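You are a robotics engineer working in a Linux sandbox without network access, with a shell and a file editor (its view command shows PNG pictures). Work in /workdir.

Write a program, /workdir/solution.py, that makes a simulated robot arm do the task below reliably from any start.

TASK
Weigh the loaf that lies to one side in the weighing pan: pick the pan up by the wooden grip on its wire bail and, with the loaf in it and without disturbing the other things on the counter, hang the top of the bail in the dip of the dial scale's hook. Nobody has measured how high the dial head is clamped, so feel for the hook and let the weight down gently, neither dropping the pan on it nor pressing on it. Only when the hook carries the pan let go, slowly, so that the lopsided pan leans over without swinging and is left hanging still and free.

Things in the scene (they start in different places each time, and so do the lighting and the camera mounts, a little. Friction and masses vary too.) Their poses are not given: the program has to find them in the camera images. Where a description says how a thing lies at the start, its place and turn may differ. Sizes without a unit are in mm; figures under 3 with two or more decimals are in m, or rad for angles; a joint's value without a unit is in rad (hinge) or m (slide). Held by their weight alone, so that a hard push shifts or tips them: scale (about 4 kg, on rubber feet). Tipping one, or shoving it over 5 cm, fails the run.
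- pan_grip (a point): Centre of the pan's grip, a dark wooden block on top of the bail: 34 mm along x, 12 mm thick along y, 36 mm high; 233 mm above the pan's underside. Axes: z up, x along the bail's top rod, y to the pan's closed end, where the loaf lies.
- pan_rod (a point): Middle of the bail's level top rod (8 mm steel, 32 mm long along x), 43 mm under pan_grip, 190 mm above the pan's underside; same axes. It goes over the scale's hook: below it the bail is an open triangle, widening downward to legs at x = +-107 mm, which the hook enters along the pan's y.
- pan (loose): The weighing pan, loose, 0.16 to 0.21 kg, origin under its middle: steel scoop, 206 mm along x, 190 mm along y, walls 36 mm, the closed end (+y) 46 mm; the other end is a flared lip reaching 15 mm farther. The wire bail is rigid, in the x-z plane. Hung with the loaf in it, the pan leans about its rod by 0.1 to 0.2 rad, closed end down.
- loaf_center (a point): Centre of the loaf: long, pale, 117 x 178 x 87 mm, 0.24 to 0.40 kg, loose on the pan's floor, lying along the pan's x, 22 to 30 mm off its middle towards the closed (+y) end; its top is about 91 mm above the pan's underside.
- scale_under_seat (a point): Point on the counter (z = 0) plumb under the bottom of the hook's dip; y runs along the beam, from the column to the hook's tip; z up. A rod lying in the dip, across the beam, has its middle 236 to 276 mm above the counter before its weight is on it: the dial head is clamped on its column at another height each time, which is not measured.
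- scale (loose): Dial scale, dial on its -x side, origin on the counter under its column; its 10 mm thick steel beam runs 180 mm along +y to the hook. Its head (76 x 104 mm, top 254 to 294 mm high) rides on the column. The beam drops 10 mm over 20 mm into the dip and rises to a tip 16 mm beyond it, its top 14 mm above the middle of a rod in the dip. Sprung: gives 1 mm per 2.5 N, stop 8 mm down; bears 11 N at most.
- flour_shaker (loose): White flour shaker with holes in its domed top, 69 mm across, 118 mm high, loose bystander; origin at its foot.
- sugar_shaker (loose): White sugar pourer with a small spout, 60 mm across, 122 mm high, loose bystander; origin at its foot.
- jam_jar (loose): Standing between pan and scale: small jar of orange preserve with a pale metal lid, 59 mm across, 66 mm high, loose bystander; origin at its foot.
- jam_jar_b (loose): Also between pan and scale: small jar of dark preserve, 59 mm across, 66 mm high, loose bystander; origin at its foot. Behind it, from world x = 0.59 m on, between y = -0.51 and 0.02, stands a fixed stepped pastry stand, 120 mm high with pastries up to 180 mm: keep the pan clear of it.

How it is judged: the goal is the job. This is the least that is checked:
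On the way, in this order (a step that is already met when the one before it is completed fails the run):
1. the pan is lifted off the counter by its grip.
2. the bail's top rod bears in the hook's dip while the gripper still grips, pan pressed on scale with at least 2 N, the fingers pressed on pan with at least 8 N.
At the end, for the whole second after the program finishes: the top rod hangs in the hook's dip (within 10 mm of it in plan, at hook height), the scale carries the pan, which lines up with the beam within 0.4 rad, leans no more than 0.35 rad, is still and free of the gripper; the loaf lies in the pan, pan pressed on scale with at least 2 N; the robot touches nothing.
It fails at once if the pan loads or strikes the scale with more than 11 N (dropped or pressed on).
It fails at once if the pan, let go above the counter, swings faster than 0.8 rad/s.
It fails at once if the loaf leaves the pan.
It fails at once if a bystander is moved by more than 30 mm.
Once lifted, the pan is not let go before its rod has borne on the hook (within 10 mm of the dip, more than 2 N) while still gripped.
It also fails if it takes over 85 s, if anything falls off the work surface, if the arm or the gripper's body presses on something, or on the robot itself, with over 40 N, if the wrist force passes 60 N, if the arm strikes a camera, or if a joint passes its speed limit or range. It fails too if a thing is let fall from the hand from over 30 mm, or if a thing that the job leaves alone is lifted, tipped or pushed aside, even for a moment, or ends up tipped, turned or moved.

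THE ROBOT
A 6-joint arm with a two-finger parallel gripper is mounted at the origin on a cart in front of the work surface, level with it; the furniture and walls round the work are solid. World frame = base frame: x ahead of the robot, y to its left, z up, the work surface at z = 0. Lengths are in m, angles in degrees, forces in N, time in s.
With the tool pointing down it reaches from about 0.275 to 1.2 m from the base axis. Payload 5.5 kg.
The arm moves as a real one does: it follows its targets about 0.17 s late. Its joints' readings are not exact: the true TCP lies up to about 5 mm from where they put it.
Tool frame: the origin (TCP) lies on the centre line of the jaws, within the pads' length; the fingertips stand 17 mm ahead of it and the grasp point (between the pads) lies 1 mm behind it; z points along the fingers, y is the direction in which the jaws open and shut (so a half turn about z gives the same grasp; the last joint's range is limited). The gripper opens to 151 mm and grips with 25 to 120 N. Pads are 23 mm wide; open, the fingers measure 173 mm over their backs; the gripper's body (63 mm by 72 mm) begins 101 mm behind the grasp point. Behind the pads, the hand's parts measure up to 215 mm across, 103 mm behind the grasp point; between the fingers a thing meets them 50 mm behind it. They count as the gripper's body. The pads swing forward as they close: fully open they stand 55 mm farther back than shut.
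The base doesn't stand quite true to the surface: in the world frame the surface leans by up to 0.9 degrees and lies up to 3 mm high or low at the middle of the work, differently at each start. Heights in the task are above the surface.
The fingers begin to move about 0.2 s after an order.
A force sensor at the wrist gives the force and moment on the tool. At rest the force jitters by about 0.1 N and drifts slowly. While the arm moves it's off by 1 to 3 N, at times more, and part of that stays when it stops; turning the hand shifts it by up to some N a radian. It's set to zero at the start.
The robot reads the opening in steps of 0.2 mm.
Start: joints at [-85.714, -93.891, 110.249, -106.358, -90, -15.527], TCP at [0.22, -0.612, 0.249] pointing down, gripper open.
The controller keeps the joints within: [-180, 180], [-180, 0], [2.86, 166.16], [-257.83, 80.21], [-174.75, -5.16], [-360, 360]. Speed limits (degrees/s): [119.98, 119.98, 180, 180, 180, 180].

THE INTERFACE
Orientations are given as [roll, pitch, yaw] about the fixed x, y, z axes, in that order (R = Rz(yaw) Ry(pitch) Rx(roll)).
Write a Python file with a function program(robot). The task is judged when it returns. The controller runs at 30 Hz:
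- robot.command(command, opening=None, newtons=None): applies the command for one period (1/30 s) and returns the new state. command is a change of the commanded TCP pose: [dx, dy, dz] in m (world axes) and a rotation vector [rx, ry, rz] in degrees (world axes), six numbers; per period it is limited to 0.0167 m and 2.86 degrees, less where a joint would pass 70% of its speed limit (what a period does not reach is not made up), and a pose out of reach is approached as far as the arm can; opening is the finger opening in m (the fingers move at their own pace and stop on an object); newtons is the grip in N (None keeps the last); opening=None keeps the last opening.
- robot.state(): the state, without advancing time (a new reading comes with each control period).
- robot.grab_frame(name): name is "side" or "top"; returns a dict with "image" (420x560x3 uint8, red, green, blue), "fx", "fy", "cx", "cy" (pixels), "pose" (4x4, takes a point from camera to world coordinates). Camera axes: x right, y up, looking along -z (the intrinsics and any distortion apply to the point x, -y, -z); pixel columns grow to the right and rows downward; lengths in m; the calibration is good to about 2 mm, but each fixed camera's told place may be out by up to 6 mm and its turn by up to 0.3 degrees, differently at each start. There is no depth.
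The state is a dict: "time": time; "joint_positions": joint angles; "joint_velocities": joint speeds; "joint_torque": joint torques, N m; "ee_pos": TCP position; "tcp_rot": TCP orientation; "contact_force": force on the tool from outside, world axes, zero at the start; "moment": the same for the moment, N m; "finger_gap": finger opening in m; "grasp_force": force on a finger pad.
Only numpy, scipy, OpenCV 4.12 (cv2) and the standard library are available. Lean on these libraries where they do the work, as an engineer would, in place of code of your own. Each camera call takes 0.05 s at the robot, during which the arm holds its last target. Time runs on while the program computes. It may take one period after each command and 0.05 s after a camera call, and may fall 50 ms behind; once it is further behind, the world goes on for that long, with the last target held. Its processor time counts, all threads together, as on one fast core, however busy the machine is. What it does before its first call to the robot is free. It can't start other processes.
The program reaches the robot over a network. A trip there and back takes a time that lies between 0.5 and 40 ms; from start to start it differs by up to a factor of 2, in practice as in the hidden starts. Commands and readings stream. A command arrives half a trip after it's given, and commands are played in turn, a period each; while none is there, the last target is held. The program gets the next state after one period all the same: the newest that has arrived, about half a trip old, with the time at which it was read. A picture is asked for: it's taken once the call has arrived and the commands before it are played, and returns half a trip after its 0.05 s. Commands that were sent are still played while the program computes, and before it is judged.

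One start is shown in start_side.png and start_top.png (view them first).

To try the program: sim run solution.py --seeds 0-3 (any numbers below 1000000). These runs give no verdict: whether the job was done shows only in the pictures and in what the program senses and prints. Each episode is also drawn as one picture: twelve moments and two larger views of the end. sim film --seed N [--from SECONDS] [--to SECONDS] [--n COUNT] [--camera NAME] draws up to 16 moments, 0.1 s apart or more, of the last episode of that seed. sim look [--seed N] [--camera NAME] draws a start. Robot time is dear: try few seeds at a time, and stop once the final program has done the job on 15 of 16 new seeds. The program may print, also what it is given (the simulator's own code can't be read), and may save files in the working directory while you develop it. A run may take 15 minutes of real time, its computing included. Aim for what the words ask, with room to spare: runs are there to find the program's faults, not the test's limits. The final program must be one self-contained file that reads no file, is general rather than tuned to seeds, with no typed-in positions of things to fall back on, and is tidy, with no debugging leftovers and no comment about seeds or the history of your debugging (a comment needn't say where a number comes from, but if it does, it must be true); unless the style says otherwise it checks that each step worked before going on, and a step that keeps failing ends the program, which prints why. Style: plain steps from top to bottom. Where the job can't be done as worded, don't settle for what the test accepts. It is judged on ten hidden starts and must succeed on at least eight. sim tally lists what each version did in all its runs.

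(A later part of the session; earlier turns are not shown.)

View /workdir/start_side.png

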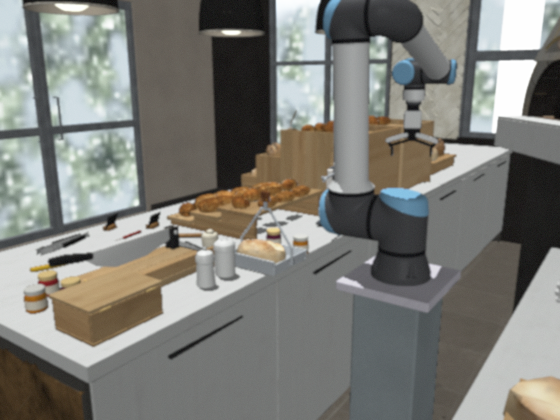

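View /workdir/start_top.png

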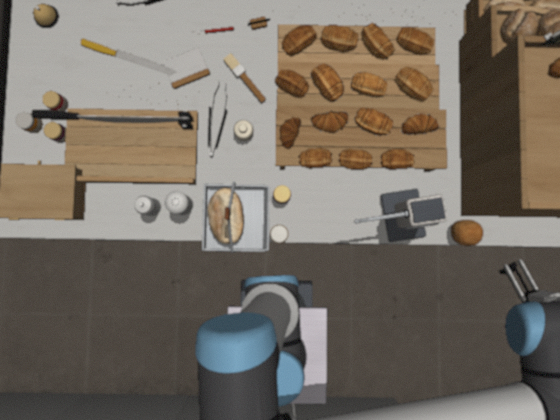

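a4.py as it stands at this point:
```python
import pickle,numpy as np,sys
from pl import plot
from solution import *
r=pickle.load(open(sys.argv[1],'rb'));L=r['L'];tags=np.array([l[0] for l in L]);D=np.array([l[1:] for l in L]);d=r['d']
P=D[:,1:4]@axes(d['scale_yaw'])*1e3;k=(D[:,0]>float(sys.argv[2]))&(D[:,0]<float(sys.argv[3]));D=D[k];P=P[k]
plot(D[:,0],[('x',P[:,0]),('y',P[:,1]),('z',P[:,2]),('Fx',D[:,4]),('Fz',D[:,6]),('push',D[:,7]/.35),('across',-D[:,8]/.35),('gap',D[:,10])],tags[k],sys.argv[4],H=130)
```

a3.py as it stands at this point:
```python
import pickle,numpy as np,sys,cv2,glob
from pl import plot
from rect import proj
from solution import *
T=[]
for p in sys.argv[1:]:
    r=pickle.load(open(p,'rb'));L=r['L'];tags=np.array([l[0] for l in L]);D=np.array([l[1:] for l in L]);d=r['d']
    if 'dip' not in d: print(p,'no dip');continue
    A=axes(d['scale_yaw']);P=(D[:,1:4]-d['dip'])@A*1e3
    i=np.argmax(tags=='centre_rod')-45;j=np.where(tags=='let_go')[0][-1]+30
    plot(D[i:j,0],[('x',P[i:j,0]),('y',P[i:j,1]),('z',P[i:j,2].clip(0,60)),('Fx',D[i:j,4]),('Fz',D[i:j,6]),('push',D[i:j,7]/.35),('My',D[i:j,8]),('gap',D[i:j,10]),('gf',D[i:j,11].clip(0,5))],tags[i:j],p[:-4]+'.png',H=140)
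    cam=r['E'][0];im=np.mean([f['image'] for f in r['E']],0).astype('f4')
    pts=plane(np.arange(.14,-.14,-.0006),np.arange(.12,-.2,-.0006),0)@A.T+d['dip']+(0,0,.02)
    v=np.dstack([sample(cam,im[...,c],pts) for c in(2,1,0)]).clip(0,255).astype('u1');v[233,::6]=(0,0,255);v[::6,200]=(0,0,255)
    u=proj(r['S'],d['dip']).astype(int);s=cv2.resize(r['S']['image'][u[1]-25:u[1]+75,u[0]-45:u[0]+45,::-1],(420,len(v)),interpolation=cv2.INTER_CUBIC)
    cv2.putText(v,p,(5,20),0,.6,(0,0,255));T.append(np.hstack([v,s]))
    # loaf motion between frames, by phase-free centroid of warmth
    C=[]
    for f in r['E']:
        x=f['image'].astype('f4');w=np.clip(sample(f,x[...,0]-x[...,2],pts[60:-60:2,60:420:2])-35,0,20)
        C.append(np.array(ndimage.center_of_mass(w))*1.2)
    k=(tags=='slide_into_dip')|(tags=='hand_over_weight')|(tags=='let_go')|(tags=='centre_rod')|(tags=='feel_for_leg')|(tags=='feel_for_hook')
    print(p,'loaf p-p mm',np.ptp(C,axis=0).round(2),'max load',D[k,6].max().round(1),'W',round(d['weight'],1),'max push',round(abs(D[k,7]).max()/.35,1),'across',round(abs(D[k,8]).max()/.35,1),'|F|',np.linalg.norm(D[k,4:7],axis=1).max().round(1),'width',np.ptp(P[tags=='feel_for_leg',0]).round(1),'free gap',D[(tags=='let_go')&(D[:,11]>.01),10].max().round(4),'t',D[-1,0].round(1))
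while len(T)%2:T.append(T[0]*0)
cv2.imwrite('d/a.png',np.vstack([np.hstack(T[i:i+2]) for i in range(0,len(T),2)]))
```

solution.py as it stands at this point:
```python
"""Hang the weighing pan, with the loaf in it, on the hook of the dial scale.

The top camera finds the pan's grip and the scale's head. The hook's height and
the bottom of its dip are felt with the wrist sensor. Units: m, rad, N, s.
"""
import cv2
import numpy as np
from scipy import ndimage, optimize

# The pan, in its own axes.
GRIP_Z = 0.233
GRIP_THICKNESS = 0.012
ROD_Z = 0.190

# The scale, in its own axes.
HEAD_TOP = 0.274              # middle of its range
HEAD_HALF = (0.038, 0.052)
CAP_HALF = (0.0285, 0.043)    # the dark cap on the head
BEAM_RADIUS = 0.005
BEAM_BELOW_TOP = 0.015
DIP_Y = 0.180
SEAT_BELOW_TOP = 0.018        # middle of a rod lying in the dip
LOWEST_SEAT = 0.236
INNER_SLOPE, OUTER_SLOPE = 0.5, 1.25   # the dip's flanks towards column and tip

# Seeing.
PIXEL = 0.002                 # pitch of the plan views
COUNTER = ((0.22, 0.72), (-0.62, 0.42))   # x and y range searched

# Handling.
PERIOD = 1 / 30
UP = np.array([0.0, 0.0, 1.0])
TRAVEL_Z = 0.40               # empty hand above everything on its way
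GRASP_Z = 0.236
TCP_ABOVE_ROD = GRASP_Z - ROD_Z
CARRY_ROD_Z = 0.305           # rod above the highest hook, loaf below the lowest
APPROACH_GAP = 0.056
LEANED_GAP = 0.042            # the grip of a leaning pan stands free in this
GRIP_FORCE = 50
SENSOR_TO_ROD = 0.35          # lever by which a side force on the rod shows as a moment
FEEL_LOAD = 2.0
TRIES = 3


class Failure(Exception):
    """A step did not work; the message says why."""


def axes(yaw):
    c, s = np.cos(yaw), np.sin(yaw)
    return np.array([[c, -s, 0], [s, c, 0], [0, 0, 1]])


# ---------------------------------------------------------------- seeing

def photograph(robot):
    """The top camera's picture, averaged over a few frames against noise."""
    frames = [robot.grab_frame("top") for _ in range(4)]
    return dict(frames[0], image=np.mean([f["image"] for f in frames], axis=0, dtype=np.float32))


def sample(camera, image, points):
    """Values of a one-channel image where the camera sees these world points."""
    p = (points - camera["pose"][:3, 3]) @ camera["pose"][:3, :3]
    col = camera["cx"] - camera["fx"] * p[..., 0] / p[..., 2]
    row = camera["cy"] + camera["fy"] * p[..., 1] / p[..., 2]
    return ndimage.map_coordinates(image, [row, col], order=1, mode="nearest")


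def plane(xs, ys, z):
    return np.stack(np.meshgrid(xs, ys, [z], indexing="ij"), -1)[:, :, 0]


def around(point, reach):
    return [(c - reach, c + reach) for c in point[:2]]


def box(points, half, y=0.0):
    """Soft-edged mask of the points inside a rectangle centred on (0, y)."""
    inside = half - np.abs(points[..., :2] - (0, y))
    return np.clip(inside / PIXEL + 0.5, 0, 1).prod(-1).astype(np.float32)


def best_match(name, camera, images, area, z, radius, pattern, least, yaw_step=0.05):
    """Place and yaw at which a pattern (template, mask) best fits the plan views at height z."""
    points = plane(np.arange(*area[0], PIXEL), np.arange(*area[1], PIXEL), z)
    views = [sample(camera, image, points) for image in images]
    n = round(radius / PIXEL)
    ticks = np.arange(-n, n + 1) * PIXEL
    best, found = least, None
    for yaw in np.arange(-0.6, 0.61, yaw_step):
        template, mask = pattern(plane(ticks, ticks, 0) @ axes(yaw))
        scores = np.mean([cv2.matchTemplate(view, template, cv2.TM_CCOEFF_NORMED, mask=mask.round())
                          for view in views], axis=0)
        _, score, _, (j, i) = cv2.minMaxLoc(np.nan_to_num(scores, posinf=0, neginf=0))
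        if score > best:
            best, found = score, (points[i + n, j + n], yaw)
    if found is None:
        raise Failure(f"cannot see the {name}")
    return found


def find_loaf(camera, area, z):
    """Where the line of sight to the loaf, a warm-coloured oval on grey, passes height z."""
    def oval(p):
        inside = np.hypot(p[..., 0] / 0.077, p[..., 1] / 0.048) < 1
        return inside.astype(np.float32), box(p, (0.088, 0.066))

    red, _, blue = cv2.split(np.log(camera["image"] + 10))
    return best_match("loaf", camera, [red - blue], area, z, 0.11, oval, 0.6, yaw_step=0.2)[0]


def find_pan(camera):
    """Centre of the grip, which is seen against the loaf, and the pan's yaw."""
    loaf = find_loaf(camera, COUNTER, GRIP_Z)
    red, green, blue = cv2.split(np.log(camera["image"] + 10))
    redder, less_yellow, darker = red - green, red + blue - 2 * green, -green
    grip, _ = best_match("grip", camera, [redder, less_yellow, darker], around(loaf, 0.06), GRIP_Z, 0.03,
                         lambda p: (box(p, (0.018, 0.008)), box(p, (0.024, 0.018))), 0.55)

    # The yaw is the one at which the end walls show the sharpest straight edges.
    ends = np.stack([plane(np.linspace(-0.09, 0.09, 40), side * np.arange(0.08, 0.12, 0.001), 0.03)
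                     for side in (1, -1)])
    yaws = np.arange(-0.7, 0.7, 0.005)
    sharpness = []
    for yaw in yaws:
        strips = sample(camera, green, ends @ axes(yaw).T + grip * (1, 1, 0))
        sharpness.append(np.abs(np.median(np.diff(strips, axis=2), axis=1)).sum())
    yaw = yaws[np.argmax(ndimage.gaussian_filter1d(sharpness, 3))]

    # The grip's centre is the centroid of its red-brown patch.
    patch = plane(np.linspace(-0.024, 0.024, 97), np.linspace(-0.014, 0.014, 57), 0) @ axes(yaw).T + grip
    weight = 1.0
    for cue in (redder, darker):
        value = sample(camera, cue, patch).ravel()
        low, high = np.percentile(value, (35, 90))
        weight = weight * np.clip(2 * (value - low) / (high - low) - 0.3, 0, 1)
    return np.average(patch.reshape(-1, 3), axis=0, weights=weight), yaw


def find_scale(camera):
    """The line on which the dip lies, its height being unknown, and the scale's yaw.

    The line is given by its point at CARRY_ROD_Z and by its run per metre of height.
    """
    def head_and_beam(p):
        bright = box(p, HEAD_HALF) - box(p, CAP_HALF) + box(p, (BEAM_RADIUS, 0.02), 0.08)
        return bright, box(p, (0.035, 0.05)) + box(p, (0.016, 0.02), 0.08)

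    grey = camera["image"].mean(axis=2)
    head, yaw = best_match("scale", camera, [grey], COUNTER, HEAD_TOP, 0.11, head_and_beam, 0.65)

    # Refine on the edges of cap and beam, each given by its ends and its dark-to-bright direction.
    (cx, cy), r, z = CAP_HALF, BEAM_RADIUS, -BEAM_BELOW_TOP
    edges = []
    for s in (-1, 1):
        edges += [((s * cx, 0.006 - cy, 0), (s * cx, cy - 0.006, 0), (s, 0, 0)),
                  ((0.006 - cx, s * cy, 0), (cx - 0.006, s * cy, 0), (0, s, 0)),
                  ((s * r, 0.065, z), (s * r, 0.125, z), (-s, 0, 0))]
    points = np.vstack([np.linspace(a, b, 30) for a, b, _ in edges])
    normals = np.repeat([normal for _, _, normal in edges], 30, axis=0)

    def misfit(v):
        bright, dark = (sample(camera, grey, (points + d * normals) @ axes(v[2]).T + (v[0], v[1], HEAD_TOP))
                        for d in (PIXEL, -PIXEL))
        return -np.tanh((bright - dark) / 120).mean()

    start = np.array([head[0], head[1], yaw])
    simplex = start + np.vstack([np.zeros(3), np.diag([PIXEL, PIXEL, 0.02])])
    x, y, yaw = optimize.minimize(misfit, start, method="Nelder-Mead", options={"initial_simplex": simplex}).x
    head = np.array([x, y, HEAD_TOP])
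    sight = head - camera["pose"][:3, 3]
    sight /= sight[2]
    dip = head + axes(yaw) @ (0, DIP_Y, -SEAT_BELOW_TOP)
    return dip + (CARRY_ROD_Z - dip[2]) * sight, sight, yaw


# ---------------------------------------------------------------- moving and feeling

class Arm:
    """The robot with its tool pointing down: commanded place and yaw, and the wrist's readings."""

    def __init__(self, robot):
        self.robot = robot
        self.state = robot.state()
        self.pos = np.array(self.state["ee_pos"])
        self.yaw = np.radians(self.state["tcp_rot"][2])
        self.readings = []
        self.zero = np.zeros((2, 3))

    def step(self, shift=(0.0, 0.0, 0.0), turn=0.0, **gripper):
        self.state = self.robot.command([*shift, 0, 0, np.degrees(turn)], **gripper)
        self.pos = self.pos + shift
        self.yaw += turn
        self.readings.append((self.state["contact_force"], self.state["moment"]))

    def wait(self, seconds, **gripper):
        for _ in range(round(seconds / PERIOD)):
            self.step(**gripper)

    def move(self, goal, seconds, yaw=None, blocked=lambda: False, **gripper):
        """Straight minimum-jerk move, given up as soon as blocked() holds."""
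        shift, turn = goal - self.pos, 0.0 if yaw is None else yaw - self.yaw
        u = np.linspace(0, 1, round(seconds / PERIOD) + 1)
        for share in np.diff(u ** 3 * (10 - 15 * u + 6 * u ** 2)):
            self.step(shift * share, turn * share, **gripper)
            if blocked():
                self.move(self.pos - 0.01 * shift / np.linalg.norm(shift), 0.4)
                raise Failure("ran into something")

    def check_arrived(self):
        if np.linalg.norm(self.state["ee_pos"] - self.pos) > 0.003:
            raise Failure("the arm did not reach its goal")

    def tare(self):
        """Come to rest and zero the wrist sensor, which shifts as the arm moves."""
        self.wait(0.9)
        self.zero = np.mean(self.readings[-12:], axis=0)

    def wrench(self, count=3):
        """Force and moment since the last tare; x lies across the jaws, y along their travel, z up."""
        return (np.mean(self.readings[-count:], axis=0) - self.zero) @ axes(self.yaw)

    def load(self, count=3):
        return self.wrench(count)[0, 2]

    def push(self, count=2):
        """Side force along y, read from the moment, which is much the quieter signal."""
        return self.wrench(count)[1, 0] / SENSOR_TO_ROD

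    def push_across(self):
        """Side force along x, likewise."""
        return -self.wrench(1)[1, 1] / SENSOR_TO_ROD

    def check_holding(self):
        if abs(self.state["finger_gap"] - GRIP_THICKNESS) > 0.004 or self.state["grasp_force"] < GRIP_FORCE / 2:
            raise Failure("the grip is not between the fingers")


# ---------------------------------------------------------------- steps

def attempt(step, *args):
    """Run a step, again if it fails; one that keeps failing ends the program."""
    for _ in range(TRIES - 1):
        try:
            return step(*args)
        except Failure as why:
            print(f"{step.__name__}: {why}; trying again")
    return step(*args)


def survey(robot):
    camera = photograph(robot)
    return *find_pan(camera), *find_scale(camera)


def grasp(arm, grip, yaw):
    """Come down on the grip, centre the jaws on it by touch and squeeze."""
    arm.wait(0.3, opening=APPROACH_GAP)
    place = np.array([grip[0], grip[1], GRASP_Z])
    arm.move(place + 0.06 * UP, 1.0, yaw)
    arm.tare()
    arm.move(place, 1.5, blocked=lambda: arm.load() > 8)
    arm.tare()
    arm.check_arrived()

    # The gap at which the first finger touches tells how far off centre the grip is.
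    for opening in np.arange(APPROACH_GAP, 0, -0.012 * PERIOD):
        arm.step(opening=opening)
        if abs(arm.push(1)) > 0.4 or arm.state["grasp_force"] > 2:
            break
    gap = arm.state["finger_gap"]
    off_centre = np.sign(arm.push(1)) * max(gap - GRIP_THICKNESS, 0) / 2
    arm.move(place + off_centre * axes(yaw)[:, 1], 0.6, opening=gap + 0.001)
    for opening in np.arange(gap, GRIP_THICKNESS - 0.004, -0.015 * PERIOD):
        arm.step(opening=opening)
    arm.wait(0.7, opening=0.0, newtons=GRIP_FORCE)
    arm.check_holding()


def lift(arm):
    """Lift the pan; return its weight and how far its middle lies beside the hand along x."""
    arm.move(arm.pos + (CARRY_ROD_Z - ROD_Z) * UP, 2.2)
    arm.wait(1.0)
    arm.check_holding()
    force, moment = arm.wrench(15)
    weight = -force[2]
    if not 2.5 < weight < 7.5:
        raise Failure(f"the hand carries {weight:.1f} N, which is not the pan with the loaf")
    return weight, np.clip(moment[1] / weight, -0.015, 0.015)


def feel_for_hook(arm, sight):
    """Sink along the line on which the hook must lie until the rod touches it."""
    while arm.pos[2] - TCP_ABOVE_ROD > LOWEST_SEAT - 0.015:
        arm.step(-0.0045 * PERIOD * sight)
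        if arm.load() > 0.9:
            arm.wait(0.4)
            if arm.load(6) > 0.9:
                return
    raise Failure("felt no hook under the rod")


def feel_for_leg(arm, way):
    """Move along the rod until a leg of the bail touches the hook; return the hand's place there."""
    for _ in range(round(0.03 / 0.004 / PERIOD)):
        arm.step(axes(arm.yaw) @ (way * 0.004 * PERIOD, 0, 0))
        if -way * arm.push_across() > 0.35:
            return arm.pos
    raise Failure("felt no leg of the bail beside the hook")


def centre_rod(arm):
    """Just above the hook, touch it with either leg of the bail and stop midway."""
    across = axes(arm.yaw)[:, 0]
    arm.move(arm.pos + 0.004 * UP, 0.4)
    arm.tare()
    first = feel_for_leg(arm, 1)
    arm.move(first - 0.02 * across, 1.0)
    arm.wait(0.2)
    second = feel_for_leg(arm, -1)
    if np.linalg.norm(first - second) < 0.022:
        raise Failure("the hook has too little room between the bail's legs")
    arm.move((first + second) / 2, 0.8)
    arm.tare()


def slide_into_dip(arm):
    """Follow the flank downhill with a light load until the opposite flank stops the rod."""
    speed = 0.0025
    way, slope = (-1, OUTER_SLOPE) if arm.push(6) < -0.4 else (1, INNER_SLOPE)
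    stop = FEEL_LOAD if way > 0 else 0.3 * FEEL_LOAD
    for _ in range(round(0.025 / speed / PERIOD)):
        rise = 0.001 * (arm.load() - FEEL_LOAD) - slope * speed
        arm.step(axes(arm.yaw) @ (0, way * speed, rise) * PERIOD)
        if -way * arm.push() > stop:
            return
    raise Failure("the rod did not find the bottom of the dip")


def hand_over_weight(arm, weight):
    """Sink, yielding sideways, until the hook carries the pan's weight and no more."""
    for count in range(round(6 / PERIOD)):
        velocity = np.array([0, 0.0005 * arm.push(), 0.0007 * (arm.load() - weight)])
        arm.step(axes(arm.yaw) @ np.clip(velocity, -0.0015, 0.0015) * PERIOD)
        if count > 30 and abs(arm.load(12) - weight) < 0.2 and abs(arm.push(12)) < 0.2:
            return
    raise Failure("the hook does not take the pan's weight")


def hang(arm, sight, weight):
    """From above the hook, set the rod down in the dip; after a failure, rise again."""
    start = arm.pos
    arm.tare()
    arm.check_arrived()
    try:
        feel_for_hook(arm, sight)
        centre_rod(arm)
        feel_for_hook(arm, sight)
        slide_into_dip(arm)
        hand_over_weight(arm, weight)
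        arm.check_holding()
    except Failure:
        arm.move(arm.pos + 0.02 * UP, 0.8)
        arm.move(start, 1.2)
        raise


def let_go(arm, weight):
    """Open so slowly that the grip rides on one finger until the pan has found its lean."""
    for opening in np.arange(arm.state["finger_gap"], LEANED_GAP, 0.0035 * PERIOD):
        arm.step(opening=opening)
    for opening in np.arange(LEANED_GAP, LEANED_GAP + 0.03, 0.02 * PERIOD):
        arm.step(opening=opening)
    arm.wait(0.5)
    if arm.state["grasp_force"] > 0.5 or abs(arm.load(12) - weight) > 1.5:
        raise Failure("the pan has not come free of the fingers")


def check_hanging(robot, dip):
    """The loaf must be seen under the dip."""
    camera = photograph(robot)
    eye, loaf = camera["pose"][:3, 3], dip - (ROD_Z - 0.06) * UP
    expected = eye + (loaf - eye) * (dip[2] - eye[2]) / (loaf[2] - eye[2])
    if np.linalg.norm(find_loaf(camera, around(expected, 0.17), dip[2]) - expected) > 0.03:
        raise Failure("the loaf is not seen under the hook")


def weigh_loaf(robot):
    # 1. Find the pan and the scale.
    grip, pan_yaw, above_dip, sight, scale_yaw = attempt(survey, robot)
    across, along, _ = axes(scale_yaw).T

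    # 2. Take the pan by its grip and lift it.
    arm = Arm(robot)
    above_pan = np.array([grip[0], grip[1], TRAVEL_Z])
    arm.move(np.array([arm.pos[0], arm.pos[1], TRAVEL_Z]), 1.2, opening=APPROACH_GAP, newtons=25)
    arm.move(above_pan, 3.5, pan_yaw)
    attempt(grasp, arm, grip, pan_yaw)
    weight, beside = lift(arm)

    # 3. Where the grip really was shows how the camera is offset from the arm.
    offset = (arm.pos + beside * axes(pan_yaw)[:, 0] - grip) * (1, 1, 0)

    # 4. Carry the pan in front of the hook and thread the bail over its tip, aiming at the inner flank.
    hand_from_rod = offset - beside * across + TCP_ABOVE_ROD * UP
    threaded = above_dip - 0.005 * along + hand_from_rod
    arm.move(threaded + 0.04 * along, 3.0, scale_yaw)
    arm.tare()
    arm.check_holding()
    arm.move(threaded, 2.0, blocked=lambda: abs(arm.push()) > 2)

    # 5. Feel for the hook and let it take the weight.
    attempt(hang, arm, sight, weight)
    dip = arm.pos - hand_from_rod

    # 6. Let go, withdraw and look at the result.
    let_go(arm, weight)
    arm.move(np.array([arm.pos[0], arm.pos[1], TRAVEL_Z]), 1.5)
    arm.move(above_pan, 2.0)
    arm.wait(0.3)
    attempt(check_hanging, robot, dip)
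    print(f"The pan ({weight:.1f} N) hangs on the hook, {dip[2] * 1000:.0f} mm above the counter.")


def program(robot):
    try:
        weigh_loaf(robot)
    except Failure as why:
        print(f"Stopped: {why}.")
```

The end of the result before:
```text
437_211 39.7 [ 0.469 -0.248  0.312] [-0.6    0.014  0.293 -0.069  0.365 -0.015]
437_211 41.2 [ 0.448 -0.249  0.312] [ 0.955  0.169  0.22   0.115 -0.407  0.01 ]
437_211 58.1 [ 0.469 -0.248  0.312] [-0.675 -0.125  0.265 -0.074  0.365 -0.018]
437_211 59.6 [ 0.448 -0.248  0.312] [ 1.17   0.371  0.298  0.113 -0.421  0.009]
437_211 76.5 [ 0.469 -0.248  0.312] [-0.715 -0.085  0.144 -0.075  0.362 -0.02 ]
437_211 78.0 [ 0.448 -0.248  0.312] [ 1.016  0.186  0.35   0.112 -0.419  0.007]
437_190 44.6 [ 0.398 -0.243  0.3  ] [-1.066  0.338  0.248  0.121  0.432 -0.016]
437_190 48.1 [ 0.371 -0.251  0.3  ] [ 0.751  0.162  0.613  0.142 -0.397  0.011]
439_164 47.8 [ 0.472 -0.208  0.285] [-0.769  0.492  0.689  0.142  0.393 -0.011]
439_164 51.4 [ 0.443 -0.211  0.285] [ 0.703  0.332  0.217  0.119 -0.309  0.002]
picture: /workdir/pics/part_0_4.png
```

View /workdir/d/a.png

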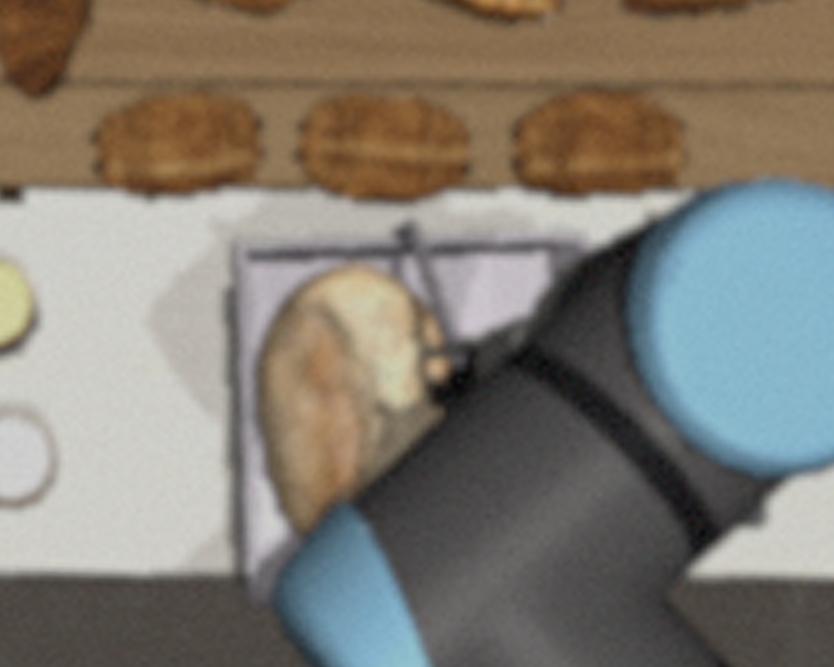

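```bash
cd /workdir; python3 - <<'E'
s=open('solution.py').read()
def rep(a,b):
    global s
    assert s.count(a)==1,a
    s=s.replace(a,b)
def between(a,b,new):
    global s
    i=s.index(a);j=s.index(b,i);s=s[:i]+new+s[j:]
between('def feel_for_leg','def slide_into','''def centre_rod(arm):
    """Just above the hook, touch it with one leg of the bail and come back to the rod's middle.

    The pan moves away from the pastry stand for this; the other way there may be no room.
    """
    across = axes(arm.yaw)[:, 0]
    arm.move(arm.pos + 0.004 * UP, 0.4)
    arm.tare()
    for _ in range(round(2 * LEG_REACH / 0.004 / PERIOD)):
        arm.step(-0.004 * PERIOD * across)
        if arm.push_across() > 0.35:
            arm.move(arm.pos + LEG_REACH * across, 0.9)
            arm.tare()
            return
    raise Failure("felt no leg of the bail beside the hook")


''')
rep('''ROD_Z = 0.190
''','''ROD_Z = 0.190
LEG_REACH = 0.0135            # travel from the rod's middle until a leg touches a hook just under the rod
''')
between('    def move(','            if blocked','''    def move(self, goal, seconds, yaw=None, bow=(0.0, 0.0, 0.0), blocked=lambda: False, **gripper):
        """Minimum-jerk move that bulges by bow halfway, given up as soon as blocked() holds."""
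        shift, turn = goal - self.pos, 0.0 if yaw is None else yaw - self.yaw
        u = np.linspace(0, 1, round(seconds / PERIOD) + 1)
        done = u ** 3 * (10 - 15 * u + 6 * u ** 2)
        for share, bulge in zip(np.diff(done), np.diff(4 * done * (1 - done))):
            self.step(share * shift + bulge * np.array(bow), share * turn, **gripper)
''')
rep('''    # 4. Carry the pan in front of the hook and thread the bail over its tip, aiming at the inner flank.
''','''    # 4. Carry the pan, wide of the pastry stand, and thread the bail over the hook to its inner flank.
''')
rep('3.0, scale_yaw)','3.0, scale_yaw, bow=(-0.03, 0, 0))')
open('solution.py','w').write(s)
t=open('a3.py').read().replace("'width',np.ptp(P[tags=='feel_for_leg',0]).round(1)","'leg travel',np.ptp(P[np.where(tags=='centre_rod')[0][:-40],0]).round(1)")
open('a3.py','w').write(t)
E
rm d/r_*; cat solution.py tail.py > dev.py && sim run dev.py --seeds 4,7,10,11 | grep -v drawn;python3 a3.py d/r_*.pkl
```

View /workdir/d/a.png

```text
seed 4: ran (63.48 s, 0.59 s of it while the program computed)
  peaks (forces smoothed over 0.04 s; joint_speed as a share of its limit): {'wrist_N': 6.29, 'joint_speed': 0.56}
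  printed:
    The pan (4.9 N) hangs on the hook, 260 mm above the counter.
    {'grip': [0.437, 0.2112, 0.233], 'pan_yaw': 0.215, 'scale_yaw': 0.0402, 'weight': 4.907, 'beside': 0.0059, 'offset': [0.0061, -0.0002, 0.0], 'dip': [0.4615, -0.2454, 0.2601], 'pred': [0.4573, -0.2438, 0.2601], 'res': [0.0041, -0.0017, 0.0]}
seed 7: ran (63.01 s, 0.61 s of it while the program computed)
  peaks (forces smoothed over 0.04 s; joint_speed as a share of its limit): {'wrist_N': 6.58, 'joint_speed': 0.54}
  printed:
    The pan (5.1 N) hangs on the hook, 268 mm above the counter.
    {'grip': [0.4349, 0.1919, 0.233], 'pan_yaw': 0.23, 'scale_yaw': 0.0482, 'weight': 5.1134, 'beside': -0.0022, 'offset': [-0.0025, 0.0007, 0.0], 'dip': [0.4511, -0.2517, 0.268], 'pred': [0.451, -0.2511, 0.268], 'res': [0.0001, -0.0006, 0.0]}
seed 10: ran (65.8 s, 0.62 s of it while the program computed)
  peaks (forces smoothed over 0.04 s; joint_speed as a share of its limit): {'wrist_N': 9.56, 'joint_speed': 0.55}
  printed:
    The pan (5.0 N) hangs on the hook, 252 mm above the counter.
    {'grip': [0.4369, 0.199, 0.233], 'pan_yaw': -0.05, 'scale_yaw': 0.0653, 'weight': 4.9904, 'beside': 0.0067, 'offset': [0.0065, -0.0036, 0.0], 'dip': [0.479, -0.2675, 0.2521], 'pred': [0.4747, -0.2689, 0.2521], 'res': [0.0044, 0.0012, 0.0]}
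seed 11: ran (69.96 s, 0.54 s of it while the program computed)
  peaks (forces smoothed over 0.04 s; joint_speed as a share of its limit): {'wrist_N': 6.53, 'joint_speed': 0.56}
  printed:
    The pan (5.5 N) hangs on the hook, 243 mm above the counter.
    {'grip': [0.4311, 0.2071, 0.233], 'pan_yaw': 0.16, 'scale_yaw': 0.1903, 'weight': 5.5445, 'beside': 0.004, 'offset': [0.0038, 0.0015, 0.0], 'dip': [0.4466, -0.1949, 0.2426], 'pred': [0.4492, -0.1931, 0.2426], 'res': [-0.0029, -0.0012, 0.0]}
4 run
d/r_431_207.pkl loaf p-p mm [0.24 0.3 ] max load 5.6 W 5.5 max push 3.1 across 1.2 |F| 5.6 leg travel 16.1 free gap 0.0298 t 66.9
d/r_434_191.pkl loaf p-p mm [0.24 0.19] max load 5.1 W 5.1 max push 2.9 across 1.2 |F| 5.2 leg travel 13.2 free gap 0.0276 t 60.1
d/r_436_199.pkl loaf p-p mm [0.14 0.09] max load 5.2 W 5.0 max push 2.9 across 1.2 |F| 5.2 leg travel 8.8 free gap 0.0307 t 62.9
d/r_437_211.pkl loaf p-p mm [0.19 0.16] max load 5.0 W 4.9 max push 3.0 across 1.4 |F| 5.0 leg travel 9.2 free gap 0.0309 t 60.4
```

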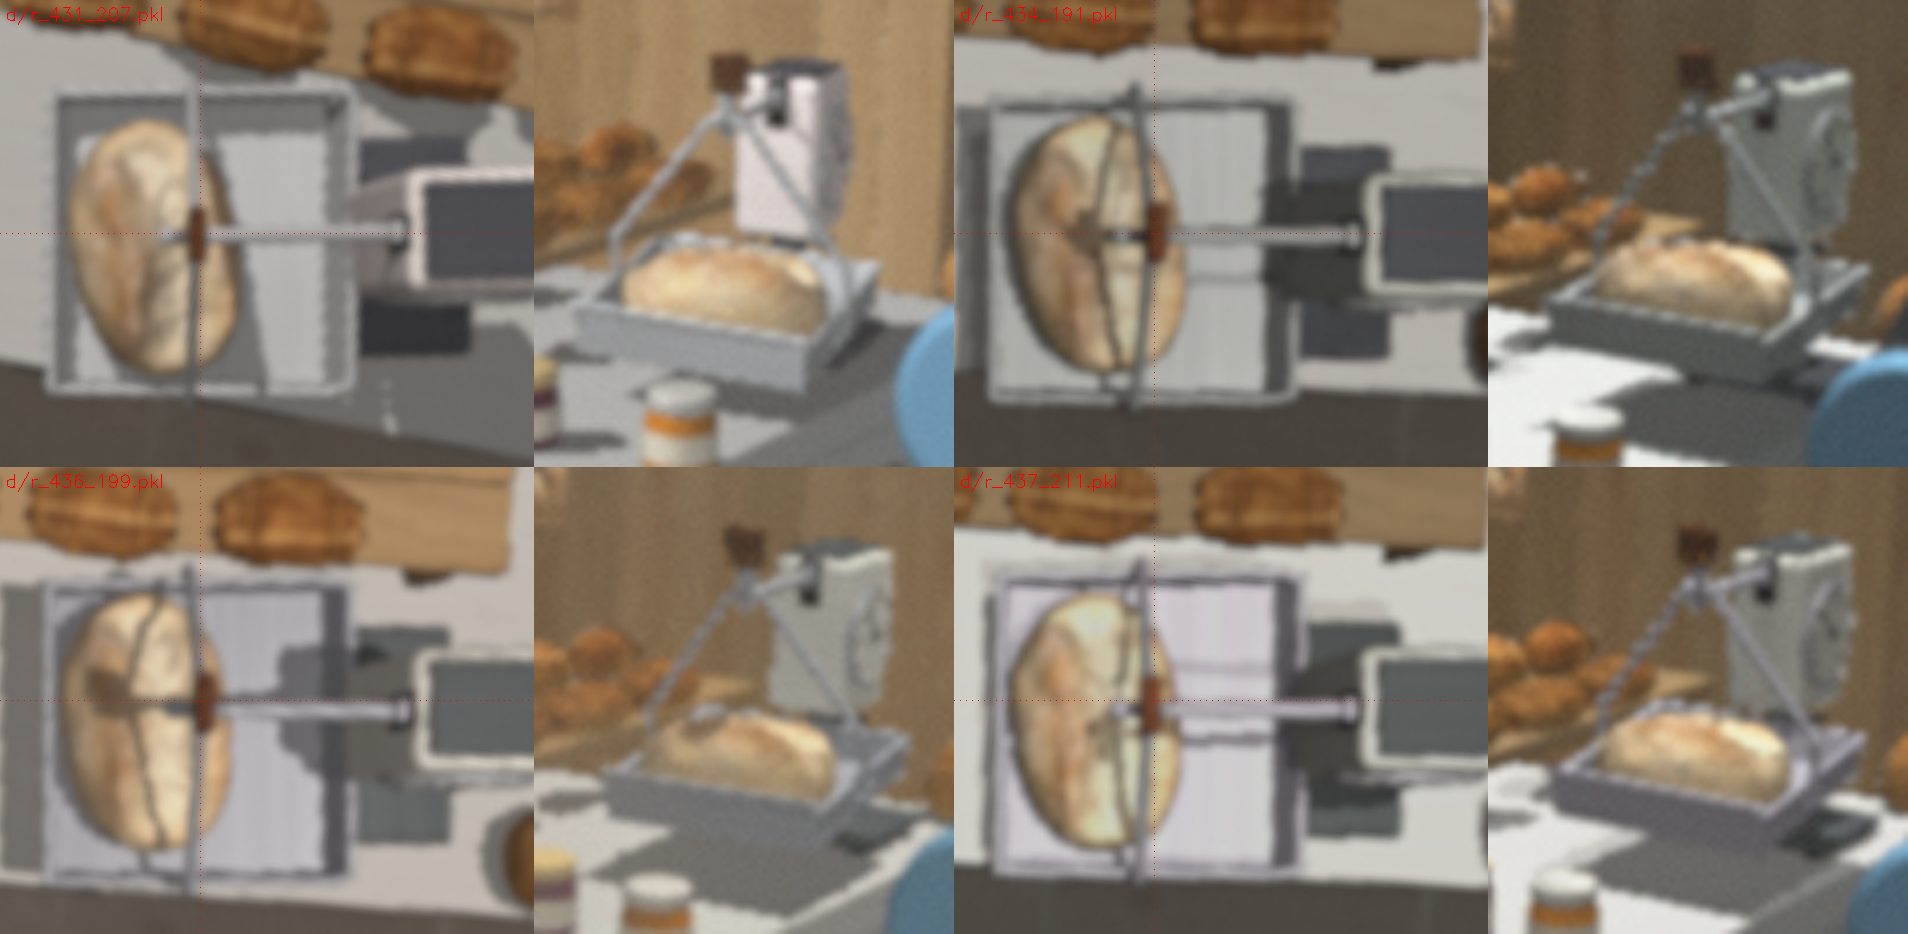

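```bash
cd /workdir; python3 a4.py d/r_436_199.pkl 19 62 d/b.png
```

View /workdir/d/b.png

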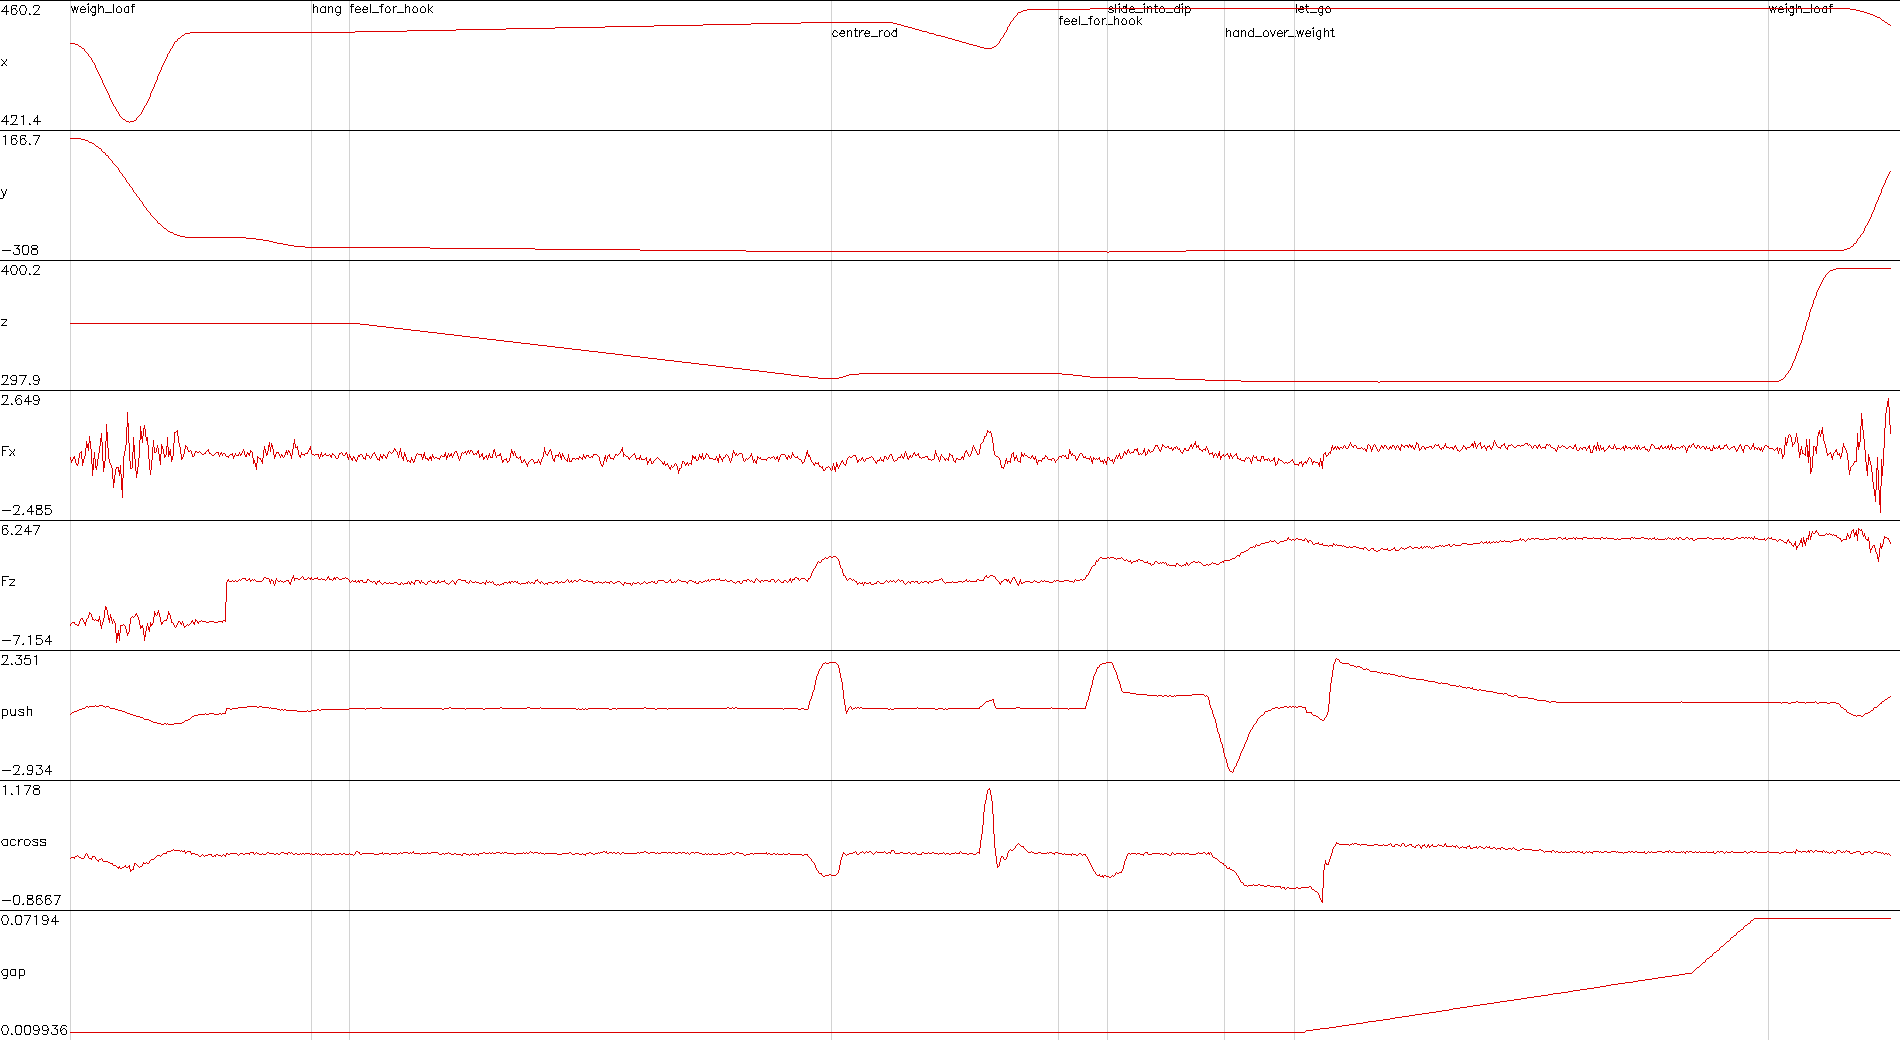

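```bash
cd /workdir; python3 - <<'E'
s=open('solution.py').read()
a='''        if arm.load() > 0.9:
            arm.wait(0.4)
            if arm.load(6) > 0.9:
                return
'''
b='''        if np.hypot(arm.load(), arm.push()) > 1.0:
            # A real touch keeps growing while the lagging arm stops; sensor drift does not.
            arm.wait(0.4)
            if np.hypot(arm.load(6), arm.push(6)) > 1.5:
                return
            arm.tare()
'''
assert a in s
open('solution.py','w').write(s.replace(a,b))
E
rm d/r_*
sed 's/above_dip - 0.005 \* along/above_dip + 0.006 * along/' solution.py | cat - tail.py > dev_outer.py; sim run dev_outer.py --seeds 7 | grep -v drawn
sed 's/above_dip - 0.005 \* along/above_dip - 0.016 * along/' solution.py | cat - tail.py > dev_flat.py; sim run dev_flat.py --seeds 8 | grep -v drawn
python3 a3.py d/r_*.pkl; python3 -c "
import cv2,glob;cv2.imwrite('d/b.png',cv2.vconcat([cv2.resize(cv2.imread(p),None,fx=.8,fy=.7,interpolation=3) for p in sorted(glob.glob('d/r_*.png'))]))"
```

View /workdir/d/b.png

View /workdir/d/a.png

```text
seed 7: ran (62.48 s, 0.61 s of it while the program computed)
  peaks (forces smoothed over 0.04 s; joint_speed as a share of its limit): {'wrist_N': 6.58, 'joint_speed': 0.54}
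  printed:
    The pan (5.1 N) hangs on the hook, 268 mm above the counter.
    {'grip': [0.4349, 0.1919, 0.233], 'pan_yaw': 0.23, 'scale_yaw': 0.0482, 'weight': 5.1134, 'beside': -0.0022, 'offset': [-0.0025, 0.0007, 0.0], 'dip': [0.4512, -0.2517, 0.268], 'pred': [0.451, -0.2512, 0.268], 'res': [0.0001, -0.0006, 0.0]}
1 run
seed 8: ran (65.17 s, 0.57 s of it while the program computed)
  peaks (forces smoothed over 0.04 s; joint_speed as a share of its limit): {'wrist_N': 6.2, 'joint_speed': 0.51}
  printed:
    The pan (5.2 N) hangs on the hook, 270 mm above the counter.
    {'grip': [0.4408, 0.1683, 0.233], 'pan_yaw': -0.24, 'scale_yaw': 0.2544, 'weight': 5.2393, 'beside': 0.0012, 'offset': [0.0016, 0.0011, 0.0], 'dip': [0.3873, -0.2159, 0.2703], 'pred': [0.3848, -0.2186, 0.2703], 'res': [0.0031, 0.002, 0.0]}
1 run
d/r_434_191.pkl loaf p-p mm [0.43 0.15] max load 5.3 W 5.1 max push 2.3 across 1.0 |F| 5.4 leg travel 12.3 free gap 0.0282 t 59.6
d/r_440_168.pkl loaf p-p mm [0.12 0.07] max load 5.2 W 5.2 max push 3.0 across 1.4 |F| 5.3 leg travel 10.3 free gap 0.0285 t 62.3
```

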